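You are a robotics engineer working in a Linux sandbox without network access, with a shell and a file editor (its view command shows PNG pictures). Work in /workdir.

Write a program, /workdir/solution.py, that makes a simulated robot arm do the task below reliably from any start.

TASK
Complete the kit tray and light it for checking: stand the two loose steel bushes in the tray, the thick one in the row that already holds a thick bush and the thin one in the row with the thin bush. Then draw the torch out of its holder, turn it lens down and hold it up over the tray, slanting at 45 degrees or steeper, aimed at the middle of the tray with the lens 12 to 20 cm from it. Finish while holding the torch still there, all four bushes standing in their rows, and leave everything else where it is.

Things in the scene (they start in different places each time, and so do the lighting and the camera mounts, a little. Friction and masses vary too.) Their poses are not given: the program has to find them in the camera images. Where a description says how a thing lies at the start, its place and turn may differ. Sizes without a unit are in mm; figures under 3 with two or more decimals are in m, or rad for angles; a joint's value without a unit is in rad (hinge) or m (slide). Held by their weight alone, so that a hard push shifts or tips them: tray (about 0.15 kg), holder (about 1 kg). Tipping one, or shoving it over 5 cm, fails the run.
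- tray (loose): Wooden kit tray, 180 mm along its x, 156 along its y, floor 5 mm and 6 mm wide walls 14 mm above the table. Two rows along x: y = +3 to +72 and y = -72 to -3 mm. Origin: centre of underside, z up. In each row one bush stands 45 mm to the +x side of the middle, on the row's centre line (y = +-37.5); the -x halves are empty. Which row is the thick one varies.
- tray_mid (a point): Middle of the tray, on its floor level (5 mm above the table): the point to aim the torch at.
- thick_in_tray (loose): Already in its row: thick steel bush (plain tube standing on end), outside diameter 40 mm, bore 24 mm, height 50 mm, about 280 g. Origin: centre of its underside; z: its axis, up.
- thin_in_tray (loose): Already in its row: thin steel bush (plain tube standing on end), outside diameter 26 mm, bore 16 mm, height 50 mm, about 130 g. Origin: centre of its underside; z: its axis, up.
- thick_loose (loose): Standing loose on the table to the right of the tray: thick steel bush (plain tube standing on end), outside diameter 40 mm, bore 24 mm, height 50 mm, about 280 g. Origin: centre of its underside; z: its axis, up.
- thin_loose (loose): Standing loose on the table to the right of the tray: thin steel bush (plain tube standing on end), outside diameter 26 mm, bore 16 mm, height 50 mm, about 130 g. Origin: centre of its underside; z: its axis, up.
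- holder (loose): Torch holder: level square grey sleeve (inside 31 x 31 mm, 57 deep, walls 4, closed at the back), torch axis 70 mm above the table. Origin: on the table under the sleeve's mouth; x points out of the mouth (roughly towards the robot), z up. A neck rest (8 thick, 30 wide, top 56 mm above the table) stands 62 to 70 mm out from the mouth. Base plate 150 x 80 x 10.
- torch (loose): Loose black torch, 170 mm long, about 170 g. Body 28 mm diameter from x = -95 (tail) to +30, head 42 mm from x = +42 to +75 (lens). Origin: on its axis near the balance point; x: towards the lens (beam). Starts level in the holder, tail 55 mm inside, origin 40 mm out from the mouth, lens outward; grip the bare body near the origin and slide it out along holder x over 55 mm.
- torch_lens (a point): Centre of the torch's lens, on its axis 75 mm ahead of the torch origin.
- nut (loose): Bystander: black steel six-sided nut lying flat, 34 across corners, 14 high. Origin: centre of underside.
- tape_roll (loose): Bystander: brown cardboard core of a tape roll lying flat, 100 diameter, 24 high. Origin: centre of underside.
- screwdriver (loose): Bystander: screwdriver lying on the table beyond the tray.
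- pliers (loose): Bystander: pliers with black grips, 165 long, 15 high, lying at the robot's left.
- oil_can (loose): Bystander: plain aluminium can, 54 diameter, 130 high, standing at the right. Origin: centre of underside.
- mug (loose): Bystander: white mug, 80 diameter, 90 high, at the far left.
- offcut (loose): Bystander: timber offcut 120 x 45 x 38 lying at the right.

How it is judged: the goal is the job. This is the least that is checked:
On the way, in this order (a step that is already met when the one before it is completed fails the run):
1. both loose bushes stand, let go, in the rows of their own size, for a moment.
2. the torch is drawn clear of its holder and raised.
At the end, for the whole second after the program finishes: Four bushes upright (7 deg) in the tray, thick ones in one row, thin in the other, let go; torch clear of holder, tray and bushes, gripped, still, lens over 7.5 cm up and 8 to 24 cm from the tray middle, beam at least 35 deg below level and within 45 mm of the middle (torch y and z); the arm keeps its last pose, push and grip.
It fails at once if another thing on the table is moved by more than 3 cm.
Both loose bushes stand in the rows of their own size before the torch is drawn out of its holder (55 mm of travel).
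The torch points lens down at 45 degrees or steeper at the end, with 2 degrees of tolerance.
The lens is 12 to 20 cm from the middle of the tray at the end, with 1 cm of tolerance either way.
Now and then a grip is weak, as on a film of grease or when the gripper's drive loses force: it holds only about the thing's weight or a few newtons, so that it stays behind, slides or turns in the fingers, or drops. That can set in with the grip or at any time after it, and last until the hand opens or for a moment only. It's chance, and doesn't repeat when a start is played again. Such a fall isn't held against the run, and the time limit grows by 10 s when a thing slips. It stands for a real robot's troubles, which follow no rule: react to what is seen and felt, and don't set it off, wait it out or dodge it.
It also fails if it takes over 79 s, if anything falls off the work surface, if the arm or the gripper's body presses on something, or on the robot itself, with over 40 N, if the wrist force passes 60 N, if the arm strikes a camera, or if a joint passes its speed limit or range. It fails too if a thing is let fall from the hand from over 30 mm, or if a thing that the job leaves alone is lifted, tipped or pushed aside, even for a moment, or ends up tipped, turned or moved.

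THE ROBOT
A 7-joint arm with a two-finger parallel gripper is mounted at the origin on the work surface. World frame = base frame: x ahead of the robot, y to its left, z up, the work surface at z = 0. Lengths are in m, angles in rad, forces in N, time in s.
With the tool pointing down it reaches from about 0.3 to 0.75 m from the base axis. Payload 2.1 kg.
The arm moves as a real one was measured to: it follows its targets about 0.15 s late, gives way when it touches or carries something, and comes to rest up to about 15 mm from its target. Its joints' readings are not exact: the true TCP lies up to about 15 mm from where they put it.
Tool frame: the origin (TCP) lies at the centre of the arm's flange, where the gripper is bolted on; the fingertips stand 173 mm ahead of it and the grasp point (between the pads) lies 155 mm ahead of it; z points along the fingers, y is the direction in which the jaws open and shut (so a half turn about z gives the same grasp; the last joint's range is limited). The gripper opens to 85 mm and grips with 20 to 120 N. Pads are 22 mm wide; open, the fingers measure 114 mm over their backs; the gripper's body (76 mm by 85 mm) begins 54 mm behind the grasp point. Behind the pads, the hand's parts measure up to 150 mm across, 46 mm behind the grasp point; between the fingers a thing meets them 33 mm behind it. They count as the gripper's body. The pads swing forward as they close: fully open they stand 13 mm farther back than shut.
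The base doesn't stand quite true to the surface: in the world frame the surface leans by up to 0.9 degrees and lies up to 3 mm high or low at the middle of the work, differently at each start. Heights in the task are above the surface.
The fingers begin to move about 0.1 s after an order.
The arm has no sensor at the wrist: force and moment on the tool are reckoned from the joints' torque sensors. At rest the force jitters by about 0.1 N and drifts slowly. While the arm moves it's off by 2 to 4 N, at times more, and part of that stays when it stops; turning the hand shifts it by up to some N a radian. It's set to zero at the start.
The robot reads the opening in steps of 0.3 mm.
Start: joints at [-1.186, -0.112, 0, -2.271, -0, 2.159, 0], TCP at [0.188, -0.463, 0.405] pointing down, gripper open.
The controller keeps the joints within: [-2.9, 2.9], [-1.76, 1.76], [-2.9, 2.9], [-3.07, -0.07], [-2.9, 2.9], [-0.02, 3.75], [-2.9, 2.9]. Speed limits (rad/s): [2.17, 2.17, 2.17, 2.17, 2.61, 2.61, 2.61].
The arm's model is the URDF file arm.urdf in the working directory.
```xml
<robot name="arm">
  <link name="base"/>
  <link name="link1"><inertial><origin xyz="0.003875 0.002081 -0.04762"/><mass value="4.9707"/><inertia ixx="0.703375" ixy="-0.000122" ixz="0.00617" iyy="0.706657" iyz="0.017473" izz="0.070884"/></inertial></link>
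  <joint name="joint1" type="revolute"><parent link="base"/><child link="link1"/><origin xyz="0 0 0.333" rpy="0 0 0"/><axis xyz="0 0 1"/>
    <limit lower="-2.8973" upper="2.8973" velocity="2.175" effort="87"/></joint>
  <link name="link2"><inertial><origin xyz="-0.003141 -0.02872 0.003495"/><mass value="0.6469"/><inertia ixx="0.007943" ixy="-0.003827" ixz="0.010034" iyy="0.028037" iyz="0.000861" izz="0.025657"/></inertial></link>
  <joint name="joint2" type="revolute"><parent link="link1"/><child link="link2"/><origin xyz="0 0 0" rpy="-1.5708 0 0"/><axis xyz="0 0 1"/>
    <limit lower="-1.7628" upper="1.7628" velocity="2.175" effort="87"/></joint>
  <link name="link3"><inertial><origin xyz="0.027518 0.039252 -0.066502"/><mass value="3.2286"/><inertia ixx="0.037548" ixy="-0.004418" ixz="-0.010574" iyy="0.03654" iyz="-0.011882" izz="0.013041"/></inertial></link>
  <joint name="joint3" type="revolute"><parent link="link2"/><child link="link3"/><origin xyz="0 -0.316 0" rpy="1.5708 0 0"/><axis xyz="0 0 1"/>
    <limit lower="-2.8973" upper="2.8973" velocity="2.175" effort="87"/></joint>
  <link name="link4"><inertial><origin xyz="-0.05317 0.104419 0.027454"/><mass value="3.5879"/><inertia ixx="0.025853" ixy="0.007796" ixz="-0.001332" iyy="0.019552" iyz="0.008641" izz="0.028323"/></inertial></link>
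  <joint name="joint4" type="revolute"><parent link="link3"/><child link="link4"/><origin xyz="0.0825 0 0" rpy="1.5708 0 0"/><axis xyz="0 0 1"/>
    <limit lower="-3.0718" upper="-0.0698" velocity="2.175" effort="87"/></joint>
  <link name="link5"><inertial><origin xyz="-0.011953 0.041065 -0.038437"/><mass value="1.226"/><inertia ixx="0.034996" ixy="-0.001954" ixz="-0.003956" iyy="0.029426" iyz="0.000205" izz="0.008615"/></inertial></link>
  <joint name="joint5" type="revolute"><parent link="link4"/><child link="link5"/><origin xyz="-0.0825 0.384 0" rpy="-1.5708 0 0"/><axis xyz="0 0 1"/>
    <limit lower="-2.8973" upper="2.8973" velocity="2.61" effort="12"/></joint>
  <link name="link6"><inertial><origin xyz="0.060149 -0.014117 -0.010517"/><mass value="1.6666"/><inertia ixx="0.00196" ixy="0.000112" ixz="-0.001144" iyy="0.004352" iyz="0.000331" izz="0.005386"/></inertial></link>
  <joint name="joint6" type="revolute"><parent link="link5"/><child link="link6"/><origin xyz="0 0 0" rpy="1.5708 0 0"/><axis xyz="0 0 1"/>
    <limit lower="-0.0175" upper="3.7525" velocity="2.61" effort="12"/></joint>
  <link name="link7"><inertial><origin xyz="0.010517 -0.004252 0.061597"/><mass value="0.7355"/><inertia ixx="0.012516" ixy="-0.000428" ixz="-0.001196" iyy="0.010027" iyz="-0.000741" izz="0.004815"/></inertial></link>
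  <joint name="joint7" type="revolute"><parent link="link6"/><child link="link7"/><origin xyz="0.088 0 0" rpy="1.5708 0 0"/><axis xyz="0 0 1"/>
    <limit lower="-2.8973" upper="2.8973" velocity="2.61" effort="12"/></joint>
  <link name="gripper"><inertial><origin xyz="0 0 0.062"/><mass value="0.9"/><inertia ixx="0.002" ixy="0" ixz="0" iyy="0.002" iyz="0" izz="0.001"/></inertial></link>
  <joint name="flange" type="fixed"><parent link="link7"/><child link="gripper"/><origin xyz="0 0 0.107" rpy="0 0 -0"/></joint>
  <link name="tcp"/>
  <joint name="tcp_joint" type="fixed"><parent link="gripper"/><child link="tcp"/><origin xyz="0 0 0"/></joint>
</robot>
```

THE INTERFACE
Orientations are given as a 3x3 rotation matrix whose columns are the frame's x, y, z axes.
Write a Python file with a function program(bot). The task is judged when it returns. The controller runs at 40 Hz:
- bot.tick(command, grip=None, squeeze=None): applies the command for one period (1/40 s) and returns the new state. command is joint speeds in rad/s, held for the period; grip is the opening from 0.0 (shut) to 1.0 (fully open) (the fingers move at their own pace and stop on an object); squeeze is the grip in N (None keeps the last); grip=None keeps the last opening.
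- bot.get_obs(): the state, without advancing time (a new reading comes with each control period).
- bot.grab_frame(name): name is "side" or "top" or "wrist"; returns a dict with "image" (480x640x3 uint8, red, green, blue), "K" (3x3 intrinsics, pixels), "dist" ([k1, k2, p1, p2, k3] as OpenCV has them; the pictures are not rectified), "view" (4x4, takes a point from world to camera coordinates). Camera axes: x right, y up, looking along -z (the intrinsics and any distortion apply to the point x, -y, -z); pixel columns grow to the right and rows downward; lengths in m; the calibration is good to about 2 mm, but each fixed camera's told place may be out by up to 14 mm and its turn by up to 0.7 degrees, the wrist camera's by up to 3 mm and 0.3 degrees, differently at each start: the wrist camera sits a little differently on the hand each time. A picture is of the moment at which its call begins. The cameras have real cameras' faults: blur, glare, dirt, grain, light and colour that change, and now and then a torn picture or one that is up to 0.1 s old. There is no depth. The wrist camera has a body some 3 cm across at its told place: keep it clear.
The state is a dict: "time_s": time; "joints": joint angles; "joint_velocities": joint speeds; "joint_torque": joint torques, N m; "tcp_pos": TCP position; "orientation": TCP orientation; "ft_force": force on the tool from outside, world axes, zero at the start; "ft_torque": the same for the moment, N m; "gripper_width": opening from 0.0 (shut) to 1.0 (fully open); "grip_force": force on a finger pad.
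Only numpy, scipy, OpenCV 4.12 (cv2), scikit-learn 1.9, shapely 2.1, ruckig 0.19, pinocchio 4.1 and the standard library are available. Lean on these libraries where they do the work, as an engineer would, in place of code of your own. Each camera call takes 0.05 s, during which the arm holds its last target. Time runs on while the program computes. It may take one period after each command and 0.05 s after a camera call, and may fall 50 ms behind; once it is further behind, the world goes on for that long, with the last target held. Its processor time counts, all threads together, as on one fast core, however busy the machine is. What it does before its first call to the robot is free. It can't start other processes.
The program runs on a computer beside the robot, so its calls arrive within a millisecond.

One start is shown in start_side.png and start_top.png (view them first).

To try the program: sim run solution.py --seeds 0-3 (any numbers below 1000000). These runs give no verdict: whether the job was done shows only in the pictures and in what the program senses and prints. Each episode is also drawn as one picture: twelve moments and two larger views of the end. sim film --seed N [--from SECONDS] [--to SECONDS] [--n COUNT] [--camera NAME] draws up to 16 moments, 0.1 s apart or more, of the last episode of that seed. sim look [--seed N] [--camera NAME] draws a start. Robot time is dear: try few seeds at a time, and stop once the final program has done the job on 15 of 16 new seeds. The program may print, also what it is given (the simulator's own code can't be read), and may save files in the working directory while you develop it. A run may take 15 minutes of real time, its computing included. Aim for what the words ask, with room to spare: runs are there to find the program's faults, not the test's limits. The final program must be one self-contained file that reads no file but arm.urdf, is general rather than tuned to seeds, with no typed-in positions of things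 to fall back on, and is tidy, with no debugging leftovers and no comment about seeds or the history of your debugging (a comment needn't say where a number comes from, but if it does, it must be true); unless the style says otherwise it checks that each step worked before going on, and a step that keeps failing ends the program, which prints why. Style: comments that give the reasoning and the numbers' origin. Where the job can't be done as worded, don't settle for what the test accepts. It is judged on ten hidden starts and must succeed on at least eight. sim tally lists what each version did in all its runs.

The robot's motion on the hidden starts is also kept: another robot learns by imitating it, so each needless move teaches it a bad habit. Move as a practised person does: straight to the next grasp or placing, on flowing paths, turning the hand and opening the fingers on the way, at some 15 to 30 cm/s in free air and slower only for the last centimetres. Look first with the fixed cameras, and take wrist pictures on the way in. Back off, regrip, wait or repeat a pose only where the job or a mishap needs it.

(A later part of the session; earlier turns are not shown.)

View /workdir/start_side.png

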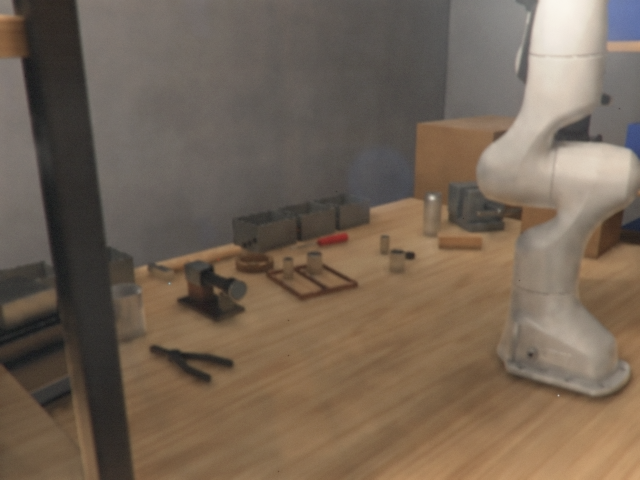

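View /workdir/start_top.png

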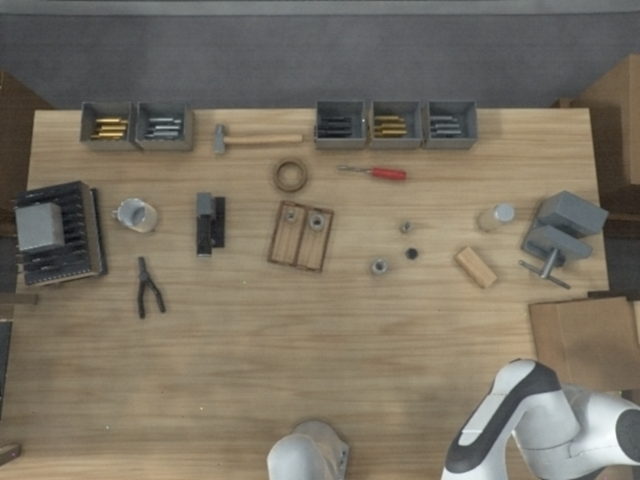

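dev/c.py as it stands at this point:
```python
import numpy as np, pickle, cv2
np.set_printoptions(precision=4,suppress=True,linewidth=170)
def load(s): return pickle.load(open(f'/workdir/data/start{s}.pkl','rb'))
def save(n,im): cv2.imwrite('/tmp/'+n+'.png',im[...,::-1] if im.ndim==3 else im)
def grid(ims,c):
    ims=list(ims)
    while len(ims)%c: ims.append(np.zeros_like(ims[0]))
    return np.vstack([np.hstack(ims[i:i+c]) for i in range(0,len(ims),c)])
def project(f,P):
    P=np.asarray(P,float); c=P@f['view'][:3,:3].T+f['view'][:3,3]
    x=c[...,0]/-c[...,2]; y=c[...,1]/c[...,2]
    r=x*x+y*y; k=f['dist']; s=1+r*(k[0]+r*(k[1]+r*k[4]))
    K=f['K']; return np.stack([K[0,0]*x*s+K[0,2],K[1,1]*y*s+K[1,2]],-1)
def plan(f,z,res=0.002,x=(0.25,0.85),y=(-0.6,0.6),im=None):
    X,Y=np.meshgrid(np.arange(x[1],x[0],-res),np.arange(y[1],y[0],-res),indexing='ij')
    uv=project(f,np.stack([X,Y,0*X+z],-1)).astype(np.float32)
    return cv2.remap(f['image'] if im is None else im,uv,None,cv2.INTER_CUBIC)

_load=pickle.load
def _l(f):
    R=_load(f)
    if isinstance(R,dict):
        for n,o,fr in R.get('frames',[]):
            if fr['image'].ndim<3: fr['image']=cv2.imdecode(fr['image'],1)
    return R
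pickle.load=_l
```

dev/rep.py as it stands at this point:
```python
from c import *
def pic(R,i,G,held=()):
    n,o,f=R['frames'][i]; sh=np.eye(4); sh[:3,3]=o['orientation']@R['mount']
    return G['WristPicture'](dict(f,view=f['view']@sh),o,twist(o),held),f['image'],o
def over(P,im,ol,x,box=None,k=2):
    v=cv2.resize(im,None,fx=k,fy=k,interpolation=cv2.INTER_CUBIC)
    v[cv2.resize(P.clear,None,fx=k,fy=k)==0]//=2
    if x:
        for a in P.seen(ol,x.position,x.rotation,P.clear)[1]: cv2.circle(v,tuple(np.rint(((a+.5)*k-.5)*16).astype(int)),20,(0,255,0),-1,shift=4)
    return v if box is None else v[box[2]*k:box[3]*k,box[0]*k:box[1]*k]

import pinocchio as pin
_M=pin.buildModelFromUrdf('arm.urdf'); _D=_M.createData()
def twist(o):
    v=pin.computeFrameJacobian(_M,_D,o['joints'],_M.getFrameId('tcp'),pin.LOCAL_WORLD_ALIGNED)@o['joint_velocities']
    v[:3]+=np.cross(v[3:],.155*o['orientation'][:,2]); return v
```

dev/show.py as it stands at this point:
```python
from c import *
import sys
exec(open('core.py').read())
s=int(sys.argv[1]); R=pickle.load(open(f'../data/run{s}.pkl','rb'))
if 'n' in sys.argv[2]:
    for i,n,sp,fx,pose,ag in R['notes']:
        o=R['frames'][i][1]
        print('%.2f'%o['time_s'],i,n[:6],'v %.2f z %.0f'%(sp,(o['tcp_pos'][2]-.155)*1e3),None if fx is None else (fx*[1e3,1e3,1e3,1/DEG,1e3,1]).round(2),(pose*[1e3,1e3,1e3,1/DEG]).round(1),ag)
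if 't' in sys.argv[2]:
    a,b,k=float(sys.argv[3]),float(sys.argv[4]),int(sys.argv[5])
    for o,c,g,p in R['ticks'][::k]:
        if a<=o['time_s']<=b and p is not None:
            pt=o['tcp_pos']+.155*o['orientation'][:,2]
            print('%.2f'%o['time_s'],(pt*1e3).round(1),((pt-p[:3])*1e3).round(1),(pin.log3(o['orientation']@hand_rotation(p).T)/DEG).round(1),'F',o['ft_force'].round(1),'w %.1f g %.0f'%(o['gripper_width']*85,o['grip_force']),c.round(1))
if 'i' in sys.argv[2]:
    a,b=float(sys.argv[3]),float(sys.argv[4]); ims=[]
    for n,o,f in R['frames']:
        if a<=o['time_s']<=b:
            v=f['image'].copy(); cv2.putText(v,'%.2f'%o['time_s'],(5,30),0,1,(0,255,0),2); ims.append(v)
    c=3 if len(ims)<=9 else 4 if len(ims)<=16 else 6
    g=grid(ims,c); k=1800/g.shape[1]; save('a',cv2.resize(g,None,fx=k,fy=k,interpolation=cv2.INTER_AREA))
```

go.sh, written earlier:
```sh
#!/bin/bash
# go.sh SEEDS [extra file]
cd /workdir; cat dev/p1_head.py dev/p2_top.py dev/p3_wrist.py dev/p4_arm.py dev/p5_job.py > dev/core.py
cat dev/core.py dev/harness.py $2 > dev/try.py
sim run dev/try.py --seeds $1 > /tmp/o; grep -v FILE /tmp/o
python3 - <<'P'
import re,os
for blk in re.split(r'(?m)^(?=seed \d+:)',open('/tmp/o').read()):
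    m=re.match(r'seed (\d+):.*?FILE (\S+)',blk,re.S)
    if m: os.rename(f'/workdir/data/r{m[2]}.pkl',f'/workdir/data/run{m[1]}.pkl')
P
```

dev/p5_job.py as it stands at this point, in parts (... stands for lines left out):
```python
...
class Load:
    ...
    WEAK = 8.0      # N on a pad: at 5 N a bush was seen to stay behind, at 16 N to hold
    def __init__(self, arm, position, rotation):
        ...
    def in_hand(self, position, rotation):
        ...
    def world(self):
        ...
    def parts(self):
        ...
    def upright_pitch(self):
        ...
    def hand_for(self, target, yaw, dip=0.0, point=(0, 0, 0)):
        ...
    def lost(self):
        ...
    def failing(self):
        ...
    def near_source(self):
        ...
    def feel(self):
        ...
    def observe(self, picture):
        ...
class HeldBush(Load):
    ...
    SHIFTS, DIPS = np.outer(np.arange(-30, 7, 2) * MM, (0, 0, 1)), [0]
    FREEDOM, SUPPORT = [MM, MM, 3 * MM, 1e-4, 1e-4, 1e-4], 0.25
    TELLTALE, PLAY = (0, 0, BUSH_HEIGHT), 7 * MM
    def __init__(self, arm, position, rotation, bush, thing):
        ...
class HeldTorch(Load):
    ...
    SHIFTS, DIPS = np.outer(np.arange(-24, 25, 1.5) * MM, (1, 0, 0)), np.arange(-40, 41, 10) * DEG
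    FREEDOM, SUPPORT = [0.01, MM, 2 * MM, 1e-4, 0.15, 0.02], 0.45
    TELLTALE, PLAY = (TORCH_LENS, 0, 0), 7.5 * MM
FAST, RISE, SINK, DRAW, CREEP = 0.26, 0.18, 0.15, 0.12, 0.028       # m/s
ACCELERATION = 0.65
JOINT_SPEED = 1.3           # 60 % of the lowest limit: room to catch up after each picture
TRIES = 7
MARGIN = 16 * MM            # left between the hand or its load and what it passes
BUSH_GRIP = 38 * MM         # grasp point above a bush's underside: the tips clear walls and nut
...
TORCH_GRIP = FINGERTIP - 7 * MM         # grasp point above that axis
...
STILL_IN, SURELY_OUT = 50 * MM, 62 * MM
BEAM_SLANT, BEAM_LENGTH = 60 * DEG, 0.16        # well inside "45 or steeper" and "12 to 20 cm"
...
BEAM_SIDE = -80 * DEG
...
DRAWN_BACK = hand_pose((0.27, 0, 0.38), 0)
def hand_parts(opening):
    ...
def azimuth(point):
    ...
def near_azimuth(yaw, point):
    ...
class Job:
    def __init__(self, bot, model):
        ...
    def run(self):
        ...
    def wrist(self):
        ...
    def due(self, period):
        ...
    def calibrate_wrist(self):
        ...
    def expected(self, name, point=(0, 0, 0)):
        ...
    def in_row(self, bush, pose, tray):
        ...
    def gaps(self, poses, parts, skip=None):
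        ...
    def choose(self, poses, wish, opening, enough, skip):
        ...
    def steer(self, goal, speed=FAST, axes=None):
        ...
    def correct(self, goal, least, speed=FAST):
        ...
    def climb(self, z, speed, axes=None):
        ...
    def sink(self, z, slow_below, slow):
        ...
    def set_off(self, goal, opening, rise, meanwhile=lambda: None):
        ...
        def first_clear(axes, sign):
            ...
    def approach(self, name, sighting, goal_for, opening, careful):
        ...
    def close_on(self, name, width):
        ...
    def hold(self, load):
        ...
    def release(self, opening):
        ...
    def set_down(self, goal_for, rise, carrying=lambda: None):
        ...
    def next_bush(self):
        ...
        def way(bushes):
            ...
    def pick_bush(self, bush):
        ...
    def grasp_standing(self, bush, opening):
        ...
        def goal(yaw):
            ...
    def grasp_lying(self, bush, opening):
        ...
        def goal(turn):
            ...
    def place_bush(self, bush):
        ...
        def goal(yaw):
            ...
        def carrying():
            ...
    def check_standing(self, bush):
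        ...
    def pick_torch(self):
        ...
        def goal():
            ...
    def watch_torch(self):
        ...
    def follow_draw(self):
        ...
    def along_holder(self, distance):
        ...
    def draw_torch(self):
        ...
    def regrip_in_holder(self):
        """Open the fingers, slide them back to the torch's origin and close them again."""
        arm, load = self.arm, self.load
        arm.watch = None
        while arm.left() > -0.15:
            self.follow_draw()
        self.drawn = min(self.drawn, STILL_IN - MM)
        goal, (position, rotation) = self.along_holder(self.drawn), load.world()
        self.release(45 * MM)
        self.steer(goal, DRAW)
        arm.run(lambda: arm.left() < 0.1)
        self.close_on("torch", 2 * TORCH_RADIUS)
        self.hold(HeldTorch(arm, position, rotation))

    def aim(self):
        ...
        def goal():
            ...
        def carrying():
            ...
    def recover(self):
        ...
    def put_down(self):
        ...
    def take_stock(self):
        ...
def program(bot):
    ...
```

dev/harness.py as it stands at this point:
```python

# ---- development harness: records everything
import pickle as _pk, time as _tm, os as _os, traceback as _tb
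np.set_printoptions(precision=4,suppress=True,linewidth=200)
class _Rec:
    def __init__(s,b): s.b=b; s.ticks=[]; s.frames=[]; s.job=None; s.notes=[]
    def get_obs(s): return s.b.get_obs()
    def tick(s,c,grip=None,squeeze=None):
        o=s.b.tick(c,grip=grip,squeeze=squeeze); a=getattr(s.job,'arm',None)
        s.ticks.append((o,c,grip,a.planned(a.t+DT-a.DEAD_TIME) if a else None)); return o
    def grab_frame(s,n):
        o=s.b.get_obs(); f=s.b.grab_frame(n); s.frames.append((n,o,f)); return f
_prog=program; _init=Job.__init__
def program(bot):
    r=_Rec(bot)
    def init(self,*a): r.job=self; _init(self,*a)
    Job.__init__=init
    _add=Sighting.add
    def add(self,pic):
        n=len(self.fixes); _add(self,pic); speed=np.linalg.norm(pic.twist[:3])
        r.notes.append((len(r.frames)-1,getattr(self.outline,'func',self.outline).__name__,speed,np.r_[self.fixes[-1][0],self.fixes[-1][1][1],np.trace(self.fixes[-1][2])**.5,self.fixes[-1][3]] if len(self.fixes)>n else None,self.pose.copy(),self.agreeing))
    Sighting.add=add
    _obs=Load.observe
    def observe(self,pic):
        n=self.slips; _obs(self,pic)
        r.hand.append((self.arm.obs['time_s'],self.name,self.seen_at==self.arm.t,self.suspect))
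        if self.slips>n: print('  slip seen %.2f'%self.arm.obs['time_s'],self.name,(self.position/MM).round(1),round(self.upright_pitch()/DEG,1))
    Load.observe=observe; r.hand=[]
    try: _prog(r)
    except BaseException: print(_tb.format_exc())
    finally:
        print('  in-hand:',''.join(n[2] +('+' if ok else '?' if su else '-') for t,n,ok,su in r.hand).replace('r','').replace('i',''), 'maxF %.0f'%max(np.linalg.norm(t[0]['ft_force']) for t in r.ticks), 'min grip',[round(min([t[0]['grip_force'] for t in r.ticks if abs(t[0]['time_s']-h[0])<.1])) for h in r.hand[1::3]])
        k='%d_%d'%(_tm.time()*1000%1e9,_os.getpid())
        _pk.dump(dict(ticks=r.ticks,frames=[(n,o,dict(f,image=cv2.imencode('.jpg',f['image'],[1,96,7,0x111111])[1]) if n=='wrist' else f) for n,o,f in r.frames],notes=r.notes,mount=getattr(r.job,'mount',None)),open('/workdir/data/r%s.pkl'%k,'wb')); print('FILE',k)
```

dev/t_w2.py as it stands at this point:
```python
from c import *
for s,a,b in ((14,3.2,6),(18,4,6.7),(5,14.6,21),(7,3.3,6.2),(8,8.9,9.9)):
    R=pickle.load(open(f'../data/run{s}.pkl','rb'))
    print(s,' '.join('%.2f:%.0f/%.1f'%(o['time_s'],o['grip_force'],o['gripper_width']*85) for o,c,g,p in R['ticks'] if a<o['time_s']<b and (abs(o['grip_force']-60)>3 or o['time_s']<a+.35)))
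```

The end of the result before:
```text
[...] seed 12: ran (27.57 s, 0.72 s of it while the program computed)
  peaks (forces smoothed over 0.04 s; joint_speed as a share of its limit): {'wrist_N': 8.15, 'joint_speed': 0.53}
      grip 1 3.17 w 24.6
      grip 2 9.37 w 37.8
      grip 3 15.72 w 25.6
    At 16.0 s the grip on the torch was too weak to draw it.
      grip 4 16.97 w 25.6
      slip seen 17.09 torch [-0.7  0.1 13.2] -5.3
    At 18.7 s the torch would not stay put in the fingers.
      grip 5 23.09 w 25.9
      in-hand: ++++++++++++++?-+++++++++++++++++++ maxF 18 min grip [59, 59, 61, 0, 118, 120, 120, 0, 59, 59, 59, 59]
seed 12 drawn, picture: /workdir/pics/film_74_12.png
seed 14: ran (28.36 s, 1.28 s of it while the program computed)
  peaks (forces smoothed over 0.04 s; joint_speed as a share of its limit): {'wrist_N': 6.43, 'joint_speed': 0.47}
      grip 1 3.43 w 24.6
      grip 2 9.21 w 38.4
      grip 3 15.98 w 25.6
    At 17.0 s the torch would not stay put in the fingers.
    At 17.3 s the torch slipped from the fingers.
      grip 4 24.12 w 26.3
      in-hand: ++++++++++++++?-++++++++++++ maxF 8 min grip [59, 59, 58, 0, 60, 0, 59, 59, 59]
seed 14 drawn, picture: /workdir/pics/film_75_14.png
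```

```bash
cd /workdir/dev; export OMP_NUM_THREADS=1 OPENBLAS_NUM_THREADS=1; python3 - <<'E'
s=open('p5_job.py').read()
s=s.replace('''        arm.run(lambda: arm.left() < 0.1)
        self.close_on("torch"''','''        arm.run(lambda: arm.left() < 0.1 and arm.opening > 42 * MM, 2.0)
        self.close_on("torch"''')
open('p5_job.py','w').write(s)
s=open('harness.py').read()
s=s.replace("    finally:\n","""    finally:
        j=r.job; end=None
        if j is not None and j.load is not None:
            p0=j.arm.point; vs=[]
            for _ in range(40):
                o=bot.tick(np.zeros(7)); vs.append(np.linalg.norm(o['tcp_pos']+.155*o['orientation'][:,2]-p0))
            p,R=j.load.world(); lens=p+.075*R[:,0]; d=placed(j.tray,(0,0,.005))-lens
            print('  end: dist %.0f miss %.0f slant %.0f drift %.1f grip %.0f'%(np.linalg.norm(d)*1e3,np.linalg.norm(np.cross(d,R[:,0]))*1e3,-np.arcsin(R[2,0])/DEG,max(vs)*1e3,o['grip_force']))
            end=dict(torch=(p,R),tray=j.tray,slots=list(j.slots.values()),side=bot.grab_frame('side'),top=bot.grab_frame('top'))
""",1).replace("dict(ticks=r.ticks,","dict(end=end,ticks=r.ticks,")
open('harness.py','w').write(s)
E
./go.sh 23-26 | grep -v -E "printed|drawn"
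cat > t_end.py <<'E'
from c import *
import sys
exec(open('core.py').read())
ims=[]
for s in sys.argv[1:]:
    E=pickle.load(open(f'../data/run{s}.pkl','rb'))['end']; p,R=E['torch']
    for cam in ('top','side'):
        f=E[cam]; k=4; c=project(f,(p+E['tray'][:3])/2).astype(int); o=np.array([c[0]-70,c[1]-65])
        v=cv2.resize(f['image'][o[1]:o[1]+130,o[0]:o[0]+140],None,fx=k,fy=k,interpolation=cv2.INTER_CUBIC)
        def hull(P,col): cv2.polylines(v,[cv2.convexHull(np.rint((project(f,P)-o+.5)*k).astype(np.int32))],True,col,1)
        for pts,_ in torch_parts(0,0): hull(pts@R.T+p,(0,255,0))
        hull(placed(E['tray'],box(-90,90,-78,78,0,14)),(0,0,255))
        for sl in E['slots']: hull(placed(E['tray'],disc(.012,.05)+sl),(0,0,255))
        ims.append(v)
save('a',grid(ims,4))
E
python3 t_end.py 23 24 25 26
```

View /tmp/a.png

```text
seed 23: ran (20.97 s, 0.68 s of it while the program computed)
  peaks (forces smoothed over 0.04 s; joint_speed as a share of its limit): {'wrist_N': 6.73, 'joint_speed': 0.51}
      end: dist 160 miss 2 slant 60 drift 0.0 grip 60
      in-hand: +++-+++++++++++++++++++++++ maxF 18 min grip [118, 118, 60, 0, 60, 60, 60, 60, 60]
seed 24: ran (21.55 s, 0.7 s of it while the program computed)
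  peaks (forces smoothed over 0.04 s; joint_speed as a share of its limit): {'wrist_N': 7.95, 'joint_speed': 0.51}
      end: dist 160 miss 2 slant 60 drift 0.1 grip 119
      in-hand: +++++++++++++++++++++++++++++ maxF 14 min grip [60, 60, 59, 0, 118, 118, 118, 118, 118, 119]
seed 25: ran (21.51 s, 0.66 s of it while the program computed)
  peaks (forces smoothed over 0.04 s; joint_speed as a share of its limit): {'wrist_N': 7.5, 'joint_speed': 0.5}
      end: dist 160 miss 1 slant 60 drift 0.0 grip 60
      in-hand: ++++++++++++++++++++++++++ maxF 23 min grip [59, 59, 60, 60, 60, 60, 60, 60, 60]
seed 26: ran (19.92 s, 0.64 s of it while the program computed)
  peaks (forces smoothed over 0.04 s; joint_speed as a share of its limit): {'wrist_N': 9.22, 'joint_speed': 0.46}
      end: dist 159 miss 1 slant 60 drift 0.0 grip 59
      in-hand: -----+++++++++++++++++++++++ maxF 9 min grip [59, 59, 61, 61, 60, 59, 59, 59, 59]
4 run
```

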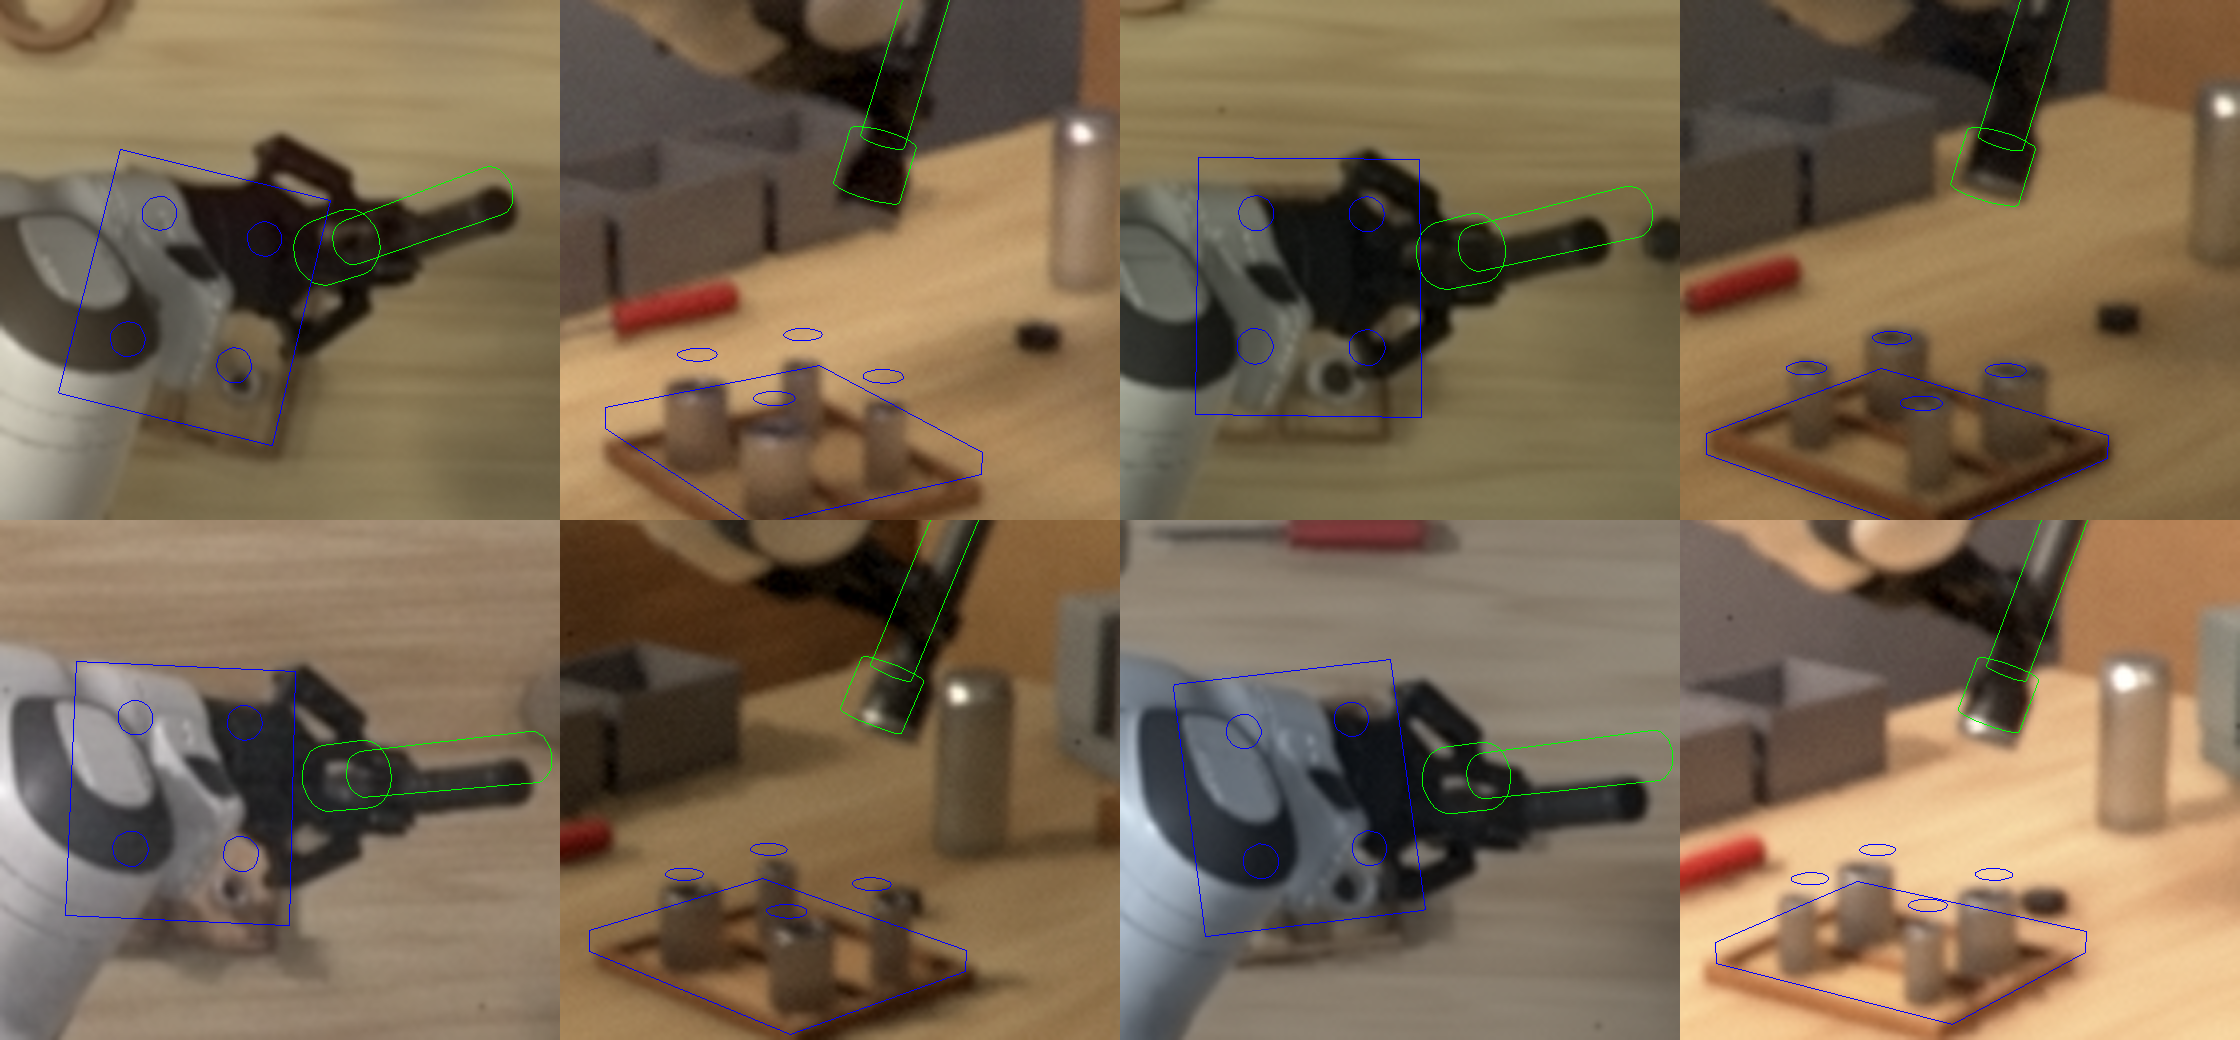

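```bash
cd /workdir/dev; cat > t_plot.py <<'E'
from rep import *
import sys
ims=[]
for s in sys.argv[1:]:
    R=pickle.load(open(f'../data/run{s}.pkl','rb')); O=[t[0] for t in R['ticks']]
    t=np.array([o['time_s'] for o in O]); P=np.array([o['tcp_pos']+.155*o['orientation'][:,2] for o in O]); V=np.array([twist(o) for o in O])
    yaw=np.unwrap([np.arctan2(-o['orientation'][1,1],-o['orientation'][0,1]) for o in O]); 
    im=np.full((380,1900,3),255,np.uint8); X=t*1480/max(21,t[-1])+10
    for y in (0,.1,.2,.3): cv2.line(im,(0,int(360-y*1000)),(1500,int(360-y*1000)),(220,220,220))
    for y,col in ((np.linalg.norm(V[:,:3],axis=1),(0,0,0)),(P[:,2],(0,0,255)),([o['gripper_width']*.085 for o in O],(0,160,0)),(.15+(yaw-np.pi/2)*.05,(230,120,0))):
        cv2.polylines(im,[np.c_[X,360-np.array(y)*1000].astype(np.int32)],False,col,1,cv2.LINE_AA)
    for n,o,f in R['frames']: x=int(o['time_s']*1480/max(21,t[-1])+10); cv2.line(im,(x,365),(x,378),(200,0,0))
    cv2.polylines(im,[np.c_[1700-P[:,1]*380,400-P[:,0]*480].astype(np.int32)],False,(0,0,0),1,cv2.LINE_AA)
    cv2.putText(im,s,(5,20),0,.7,(0,0,0),2); ims.append(im)
save('a',np.vstack(ims))
E
python3 t_plot.py 23 24 25 26
```

View /tmp/a.png

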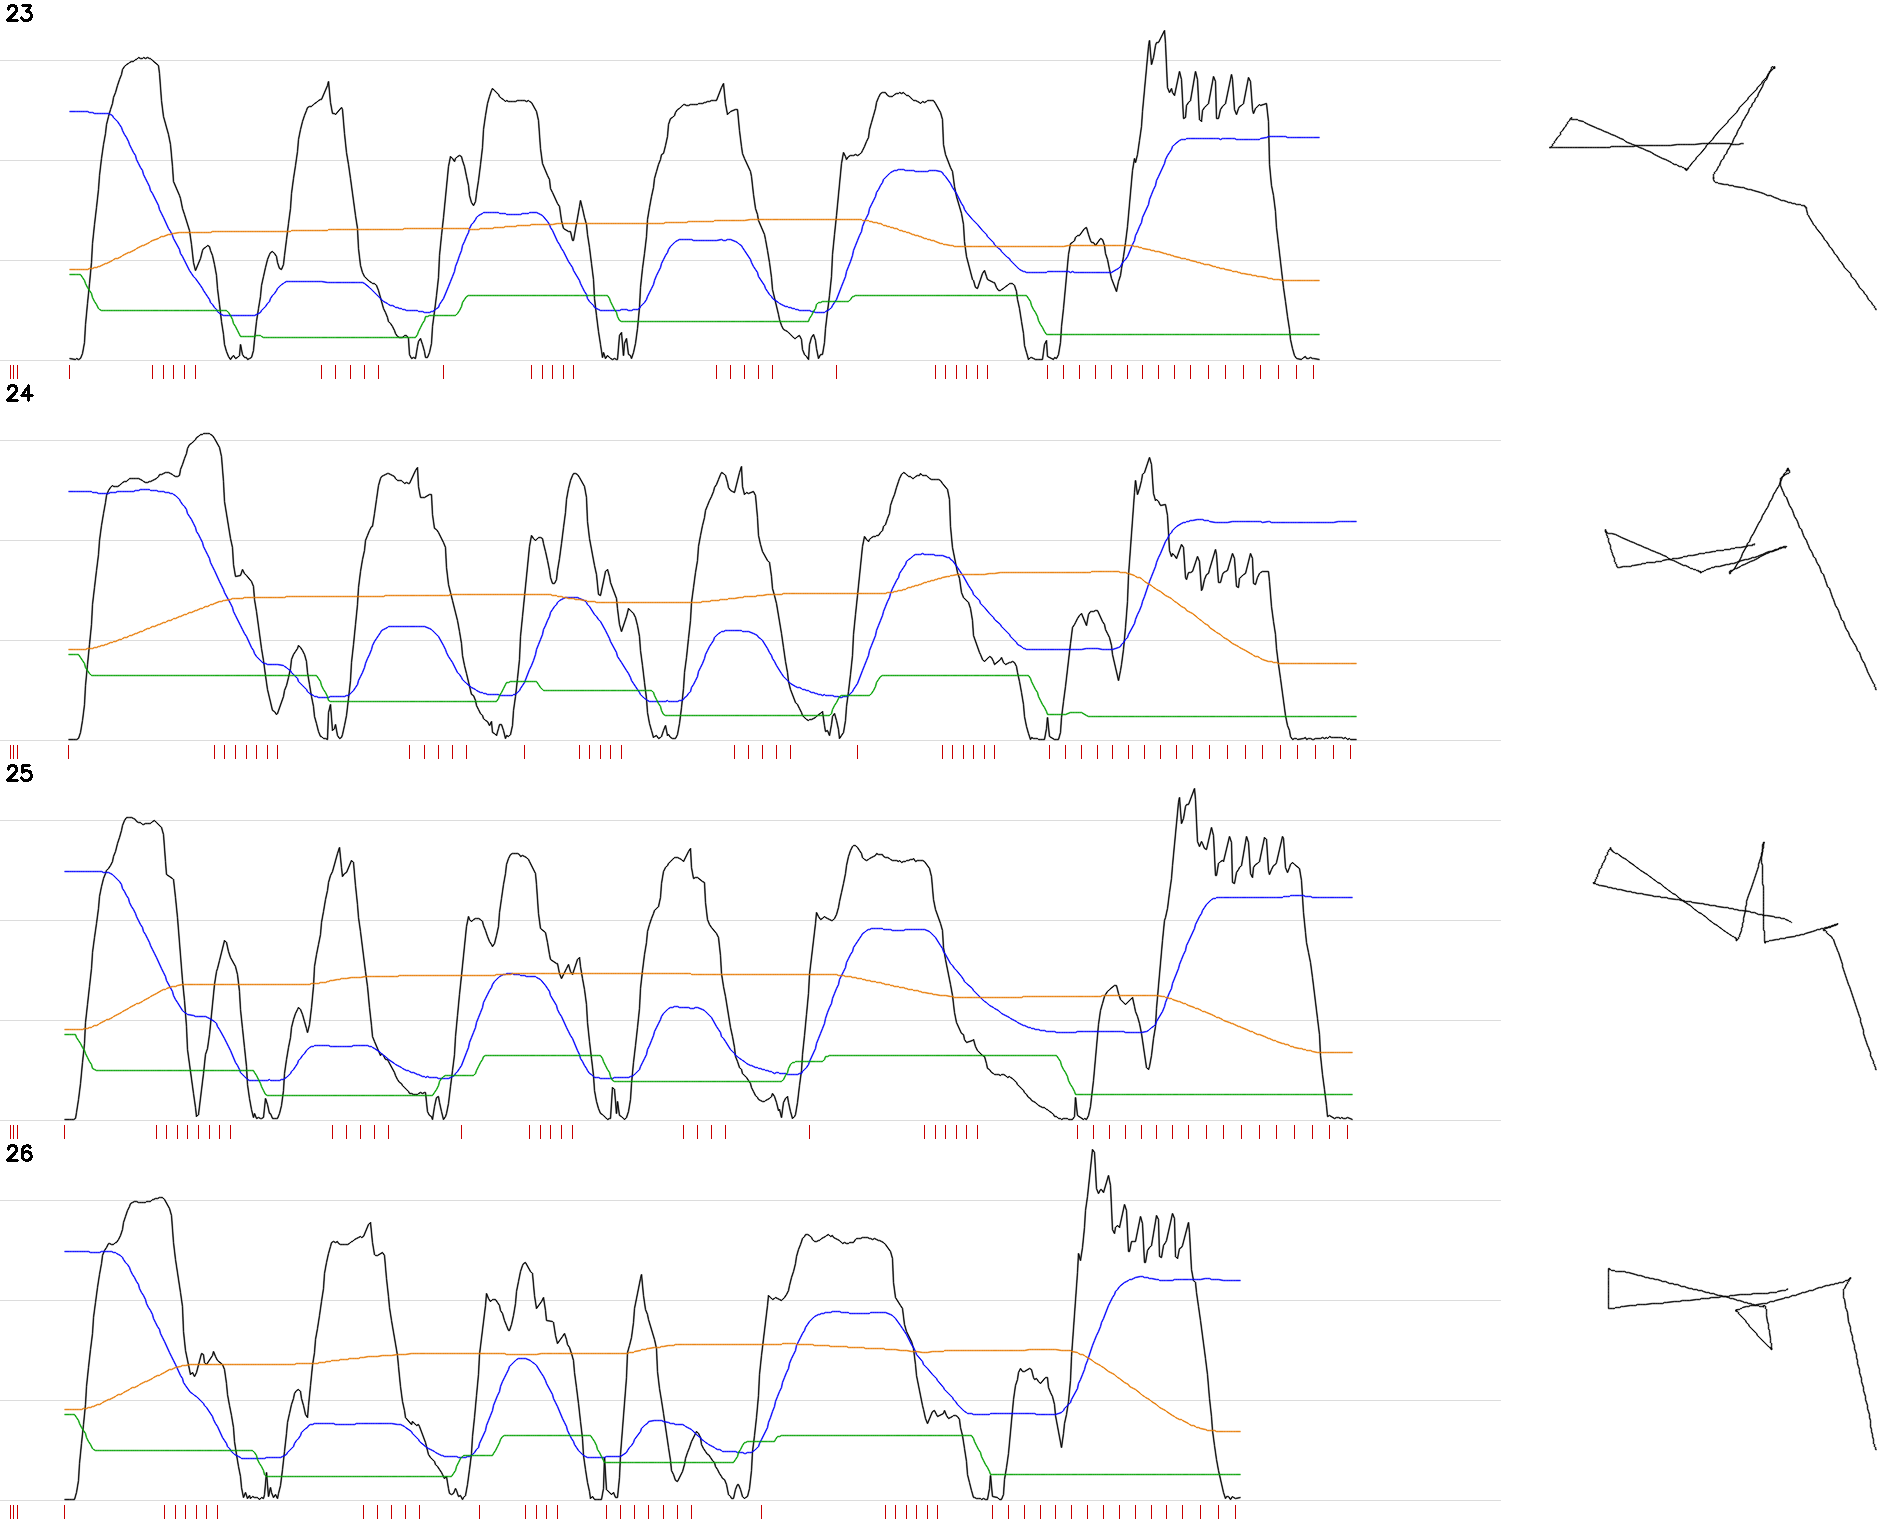

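```bash
cd /workdir/dev; python3 show.py 24 n | head -8; python3 show.py 25 n | head -9;  python3 show.py 25 n | tail -6; python3 show.py 25 t 13.2 15.1 3 | cut -c1-60; python3 show.py 26 t 8.6 10.4 3 | cut -c1-60; python3 show.py 25 i 1.5 3.2
```

View /tmp/a.png

```text
2.90 4 standi v 0.30 z 170 [ 648.59 -233.23   -0.27    0.     15.04    0.93] [ 648.6 -233.2   -0.3    0. ] 1
3.05 5 standi v 0.24 z 147 [ 646.89 -231.93    5.04   -0.      7.      0.96] [ 647.  -232.1    4.4    0. ] 2
3.20 6 standi v 0.16 z 125 [ 647.56 -230.98    5.13   -0.      4.42    0.92] [ 647.5 -231.3    4.6   -0. ] 3
3.35 7 standi v 0.16 z 103 [ 646.73 -230.28    6.56   -0.      3.63    0.84] [ 647.2 -230.9    5.4   -0. ] 4
3.50 8 standi v 0.13 z 84 [ 646.89 -230.32    5.8    -0.      3.39    0.86] [ 647.1 -230.8    5.5   -0. ] 5
3.65 9 standi v 0.05 z 76 [ 647.61 -230.66    3.77   -0.      2.89    0.81] [ 647.3 -230.8    4.9   -0. ] 6
3.80 10 standi v 0.03 z 75 [ 647.5  -230.81    3.31   -0.      2.68    0.78] [ 647.4 -230.9    4.5   -0. ] 7
5.67 11 tray_o v 0.26 z 113 [478.46 -41.7    3.09   0.57   4.17   0.89] [478.5 -41.7   3.1   0.6] 1
2.08 4 standi v 0.30 z 163 [ 495.76 -288.26   10.39    0.     10.28    0.67] [ 495.8 -288.3   10.4    0. ] 1
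2.23 5 standi v 0.25 z 140 [ 487.02 -359.7     5.1     0.     11.46    0.78] [ 487.  -359.7    5.1    0. ] 1
2.38 6 standi v 0.20 z 118 [ 489.18 -359.67    3.28    0.      8.46    0.81] [ 488.5 -359.5    3.9    0. ] 2
2.52 7 standi v 0.07 z 105 [ 490.44 -359.68    2.24    0.      6.98    0.89] [ 489.6 -359.5    2.8    0. ] 3
2.67 8 standi v 0.01 z 104 [ 491.99 -360.46   -0.82    0.      7.64    0.75] [ 490.4 -359.6    1.7    0. ] 4
2.83 9 standi v 0.09 z 102 [ 490.07 -358.87    2.4     0.      6.48    0.9 ] [ 490.3 -359.5    1.8    0. ] 5
2.98 10 standi v 0.16 z 91 [ 490.97 -359.6     0.17    0.      5.58    0.86] [ 490.5 -359.5    1.3    0. ] 6
3.12 11 standi v 0.16 z 70 [ 490.49 -359.03    1.14    0.      4.17    0.78] [ 490.5 -359.4    1.4    0. ] 7
4.58 12 tray_o v 0.25 z 74 [ 496.68 -137.58    5.18   -4.01    6.14    0.56] [ 496.7 -137.6    5.2   -4. ] 1
12.97 28 holder v 0.26 z 191 [649.29 234.01  88.1  148.52   7.28   0.7 ] [649.3 234.   88.1 148.5] 1
13.12 29 holder v 0.21 z 183 [650.13 234.72  77.13 147.85   3.66   0.7 ] [650.1 234.8  78.8 148. ] 2
13.28 30 holder v 0.16 z 166 [649.62 233.85  74.93 149.51   2.83   0.72] [649.8 234.2  76.8 148.9] 3
13.43 31 holder v 0.10 z 149 [650.23 235.04  75.45 149.71   2.1    0.63] [650.1 234.7  76.  149.3] 4
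13.57 32 holder v 0.08 z 137 [650.27 235.65  75.75 149.69   1.86   0.72] [650.2 235.1  75.8 149.4] 5
13.72 33 holder v 0.07 z 125 [650.03 235.8   75.85 149.69   1.77   0.7 ] [650.2 235.3  75.8 149.5] 6
13.22 [638.1 218.3 171.6] [-0.1 -0.6 -0.5] [-0.  0. -0.] F [
13.35 [643.3 229.9 156.7] [-1.3 -0.8  0.3] [-0.2  0.4  0. ] 
13.43 [645.9 233.5 149.3] [-1.9 -0.3  1. ] [-0.2  0.5  0. ] 
13.55 [648.6 235.  139. ] [-1.5  0.3  0.9] [-0.2  0.3  0.1] 
13.68 [649.8 235.5 129.2] [-0.2  0.9  0.1] [-0.1  0.3 -0.4] 
13.80 [650.3 235.7 120.5] [ 0.1  0.6 -0.5] [-0.1  0.3 -0.6] 
13.88 [650.4 235.7 116.1] [ 0.1  0.5 -0.4] [-0.1  0.3 -0.6] 
13.95 [650.4 235.7 112.5] [0.2 0.4 0.1] [-0.1  0.2 -0.7] F [
14.03 [650.4 235.7 109.1] [0.2 0.4 0.4] [-0.   0.2 -0.7] F [
14.10 [650.3 235.7 105.7] [0.1 0.4 0.6] [-0.   0.2 -0.7] F [
14.18 [650.2 235.6 102.4] [-0.   0.4  0.5] [-0.   0.1 -0.7] 
14.25 [650.2 235.6  99.2] [-0.1  0.3  0.2] [-0.   0.1 -0.6] 
14.32 [650.1 235.6  96.5] [-0.1  0.3  0.1] [-0.   0.1 -0.5] 
14.40 [650.2 235.6  94.2] [-0.1  0.3  0. ] [-0.   0.1 -0.4] 
14.47 [650.1 235.6  92.4] [-0.1  0.3  0.2] [-0.   0.1 -0.3] 
14.55 [650.  235.6  90.9] [-0.2  0.3  0.4] [-0.   0.2 -0.3] 
14.62 [649.8 235.5  89.8] [-0.4  0.2  0.5] [-0.   0.2 -0.2] 
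14.70 [649.5 235.4  88.9] [-0.7  0.1  0.7] [-0.1  0.2 -0.2] 
14.78 [649.2 235.3  88.3] [-1.1 -0.   0.8] [-0.1  0.3 -0.1] 
14.85 [648.9 235.2  88. ] [-1.3 -0.1  0.9] [-0.1  0.3 -0.1] 
14.93 [648.8 235.1  87.9] [-1.4 -0.1  1. ] [-0.1  0.3 -0.1] 
15.00 [648.8 235.1  87.9] [-1.4 -0.2  0.9] [-0.1  0.3 -0.1] 
15.07 [648.8 235.1  87.9] [-1.5 -0.2  0.9] [-0.1  0.3 -0.1] 
8.64 [ 398.1 -187.6   43.3] [-0.5 -0.1 -0.5] [-0.  -0.1 -0.2
8.77 [ 406.1 -187.5   49.9] [-4.4 -2.5 -1.9] [-0.1 -0.3 -0.8
8.84 [ 415.3 -186.    57.4] [ 1.6 -1.7 -2. ] [-0.1 -0.3 -0. 
8.97 [ 436.4 -181.7   71. ] [ 1.7 -1.2 -0.3] [-0.1 -0.2  0.2
9.04 [ 449.9 -179.    77. ] [ 0.9 -0.3  1.6] [-0.1 -0.2  0.2
9.17 [ 470.6 -175.6   80. ] [-0.1  0.2  3.1] [-0.1 -0.3  0.1
9.24 [ 479.6 -174.    79.4] [-0.4  0.1  2.5] [-0.1 -0.3 -0. 
9.37 [ 487.3 -171.5   76.9] [-0.3 -0.3  0.1] [-0.1 -0.2  0.1
9.44 [ 488.  -169.9   76. ] [-0.2 -0.3 -0.9] [-0.  -0.1  0.1
9.57 [ 487.1 -167.8   74.5] [ 0.6 -0.7 -0.1] [ 0.   0.1 -0.1
9.64 [ 486.  -167.3   71.5] [-0.3 -0.5  1.1] [ 0.1  0.3 -0.1
9.77 [ 485.9 -167.3   63.6] [-0.4 -0.5  2.2] [ 0.1  0.3 -0.1
9.84 [ 486.  -167.3   59.2] [-0.3 -0.5  1.4] [ 0.1  0.3 -0.1
9.92 [ 485.9 -167.3   55.6] [-0.4 -0.5  0.2] [ 0.1  0.3 -0.1
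9.99 [ 485.8 -167.3   52.5] [-0.5 -0.5 -0.8] [ 0.1  0.3 -0.1
10.07 [ 485.7 -167.2   50.1] [-0.5 -0.4 -1.1] [ 0.1  0.3 -0.
10.14 [ 485.7 -167.2   48.4] [-0.6 -0.4 -0.7] [ 0.1  0.3 -0.
10.22 [ 486.2 -167.3   48.2] [-0.1 -0.5  1.9] [ 0.1  0.2 -0.
10.29 [ 486.2 -167.3   48.1] [-0.1 -0.5  3. ] [ 0.1  0.2 -0.
10.37 [ 485.8 -167.2   47.2] [-0.5 -0.4  2.5] [ 0.1  0.2 -0.
```

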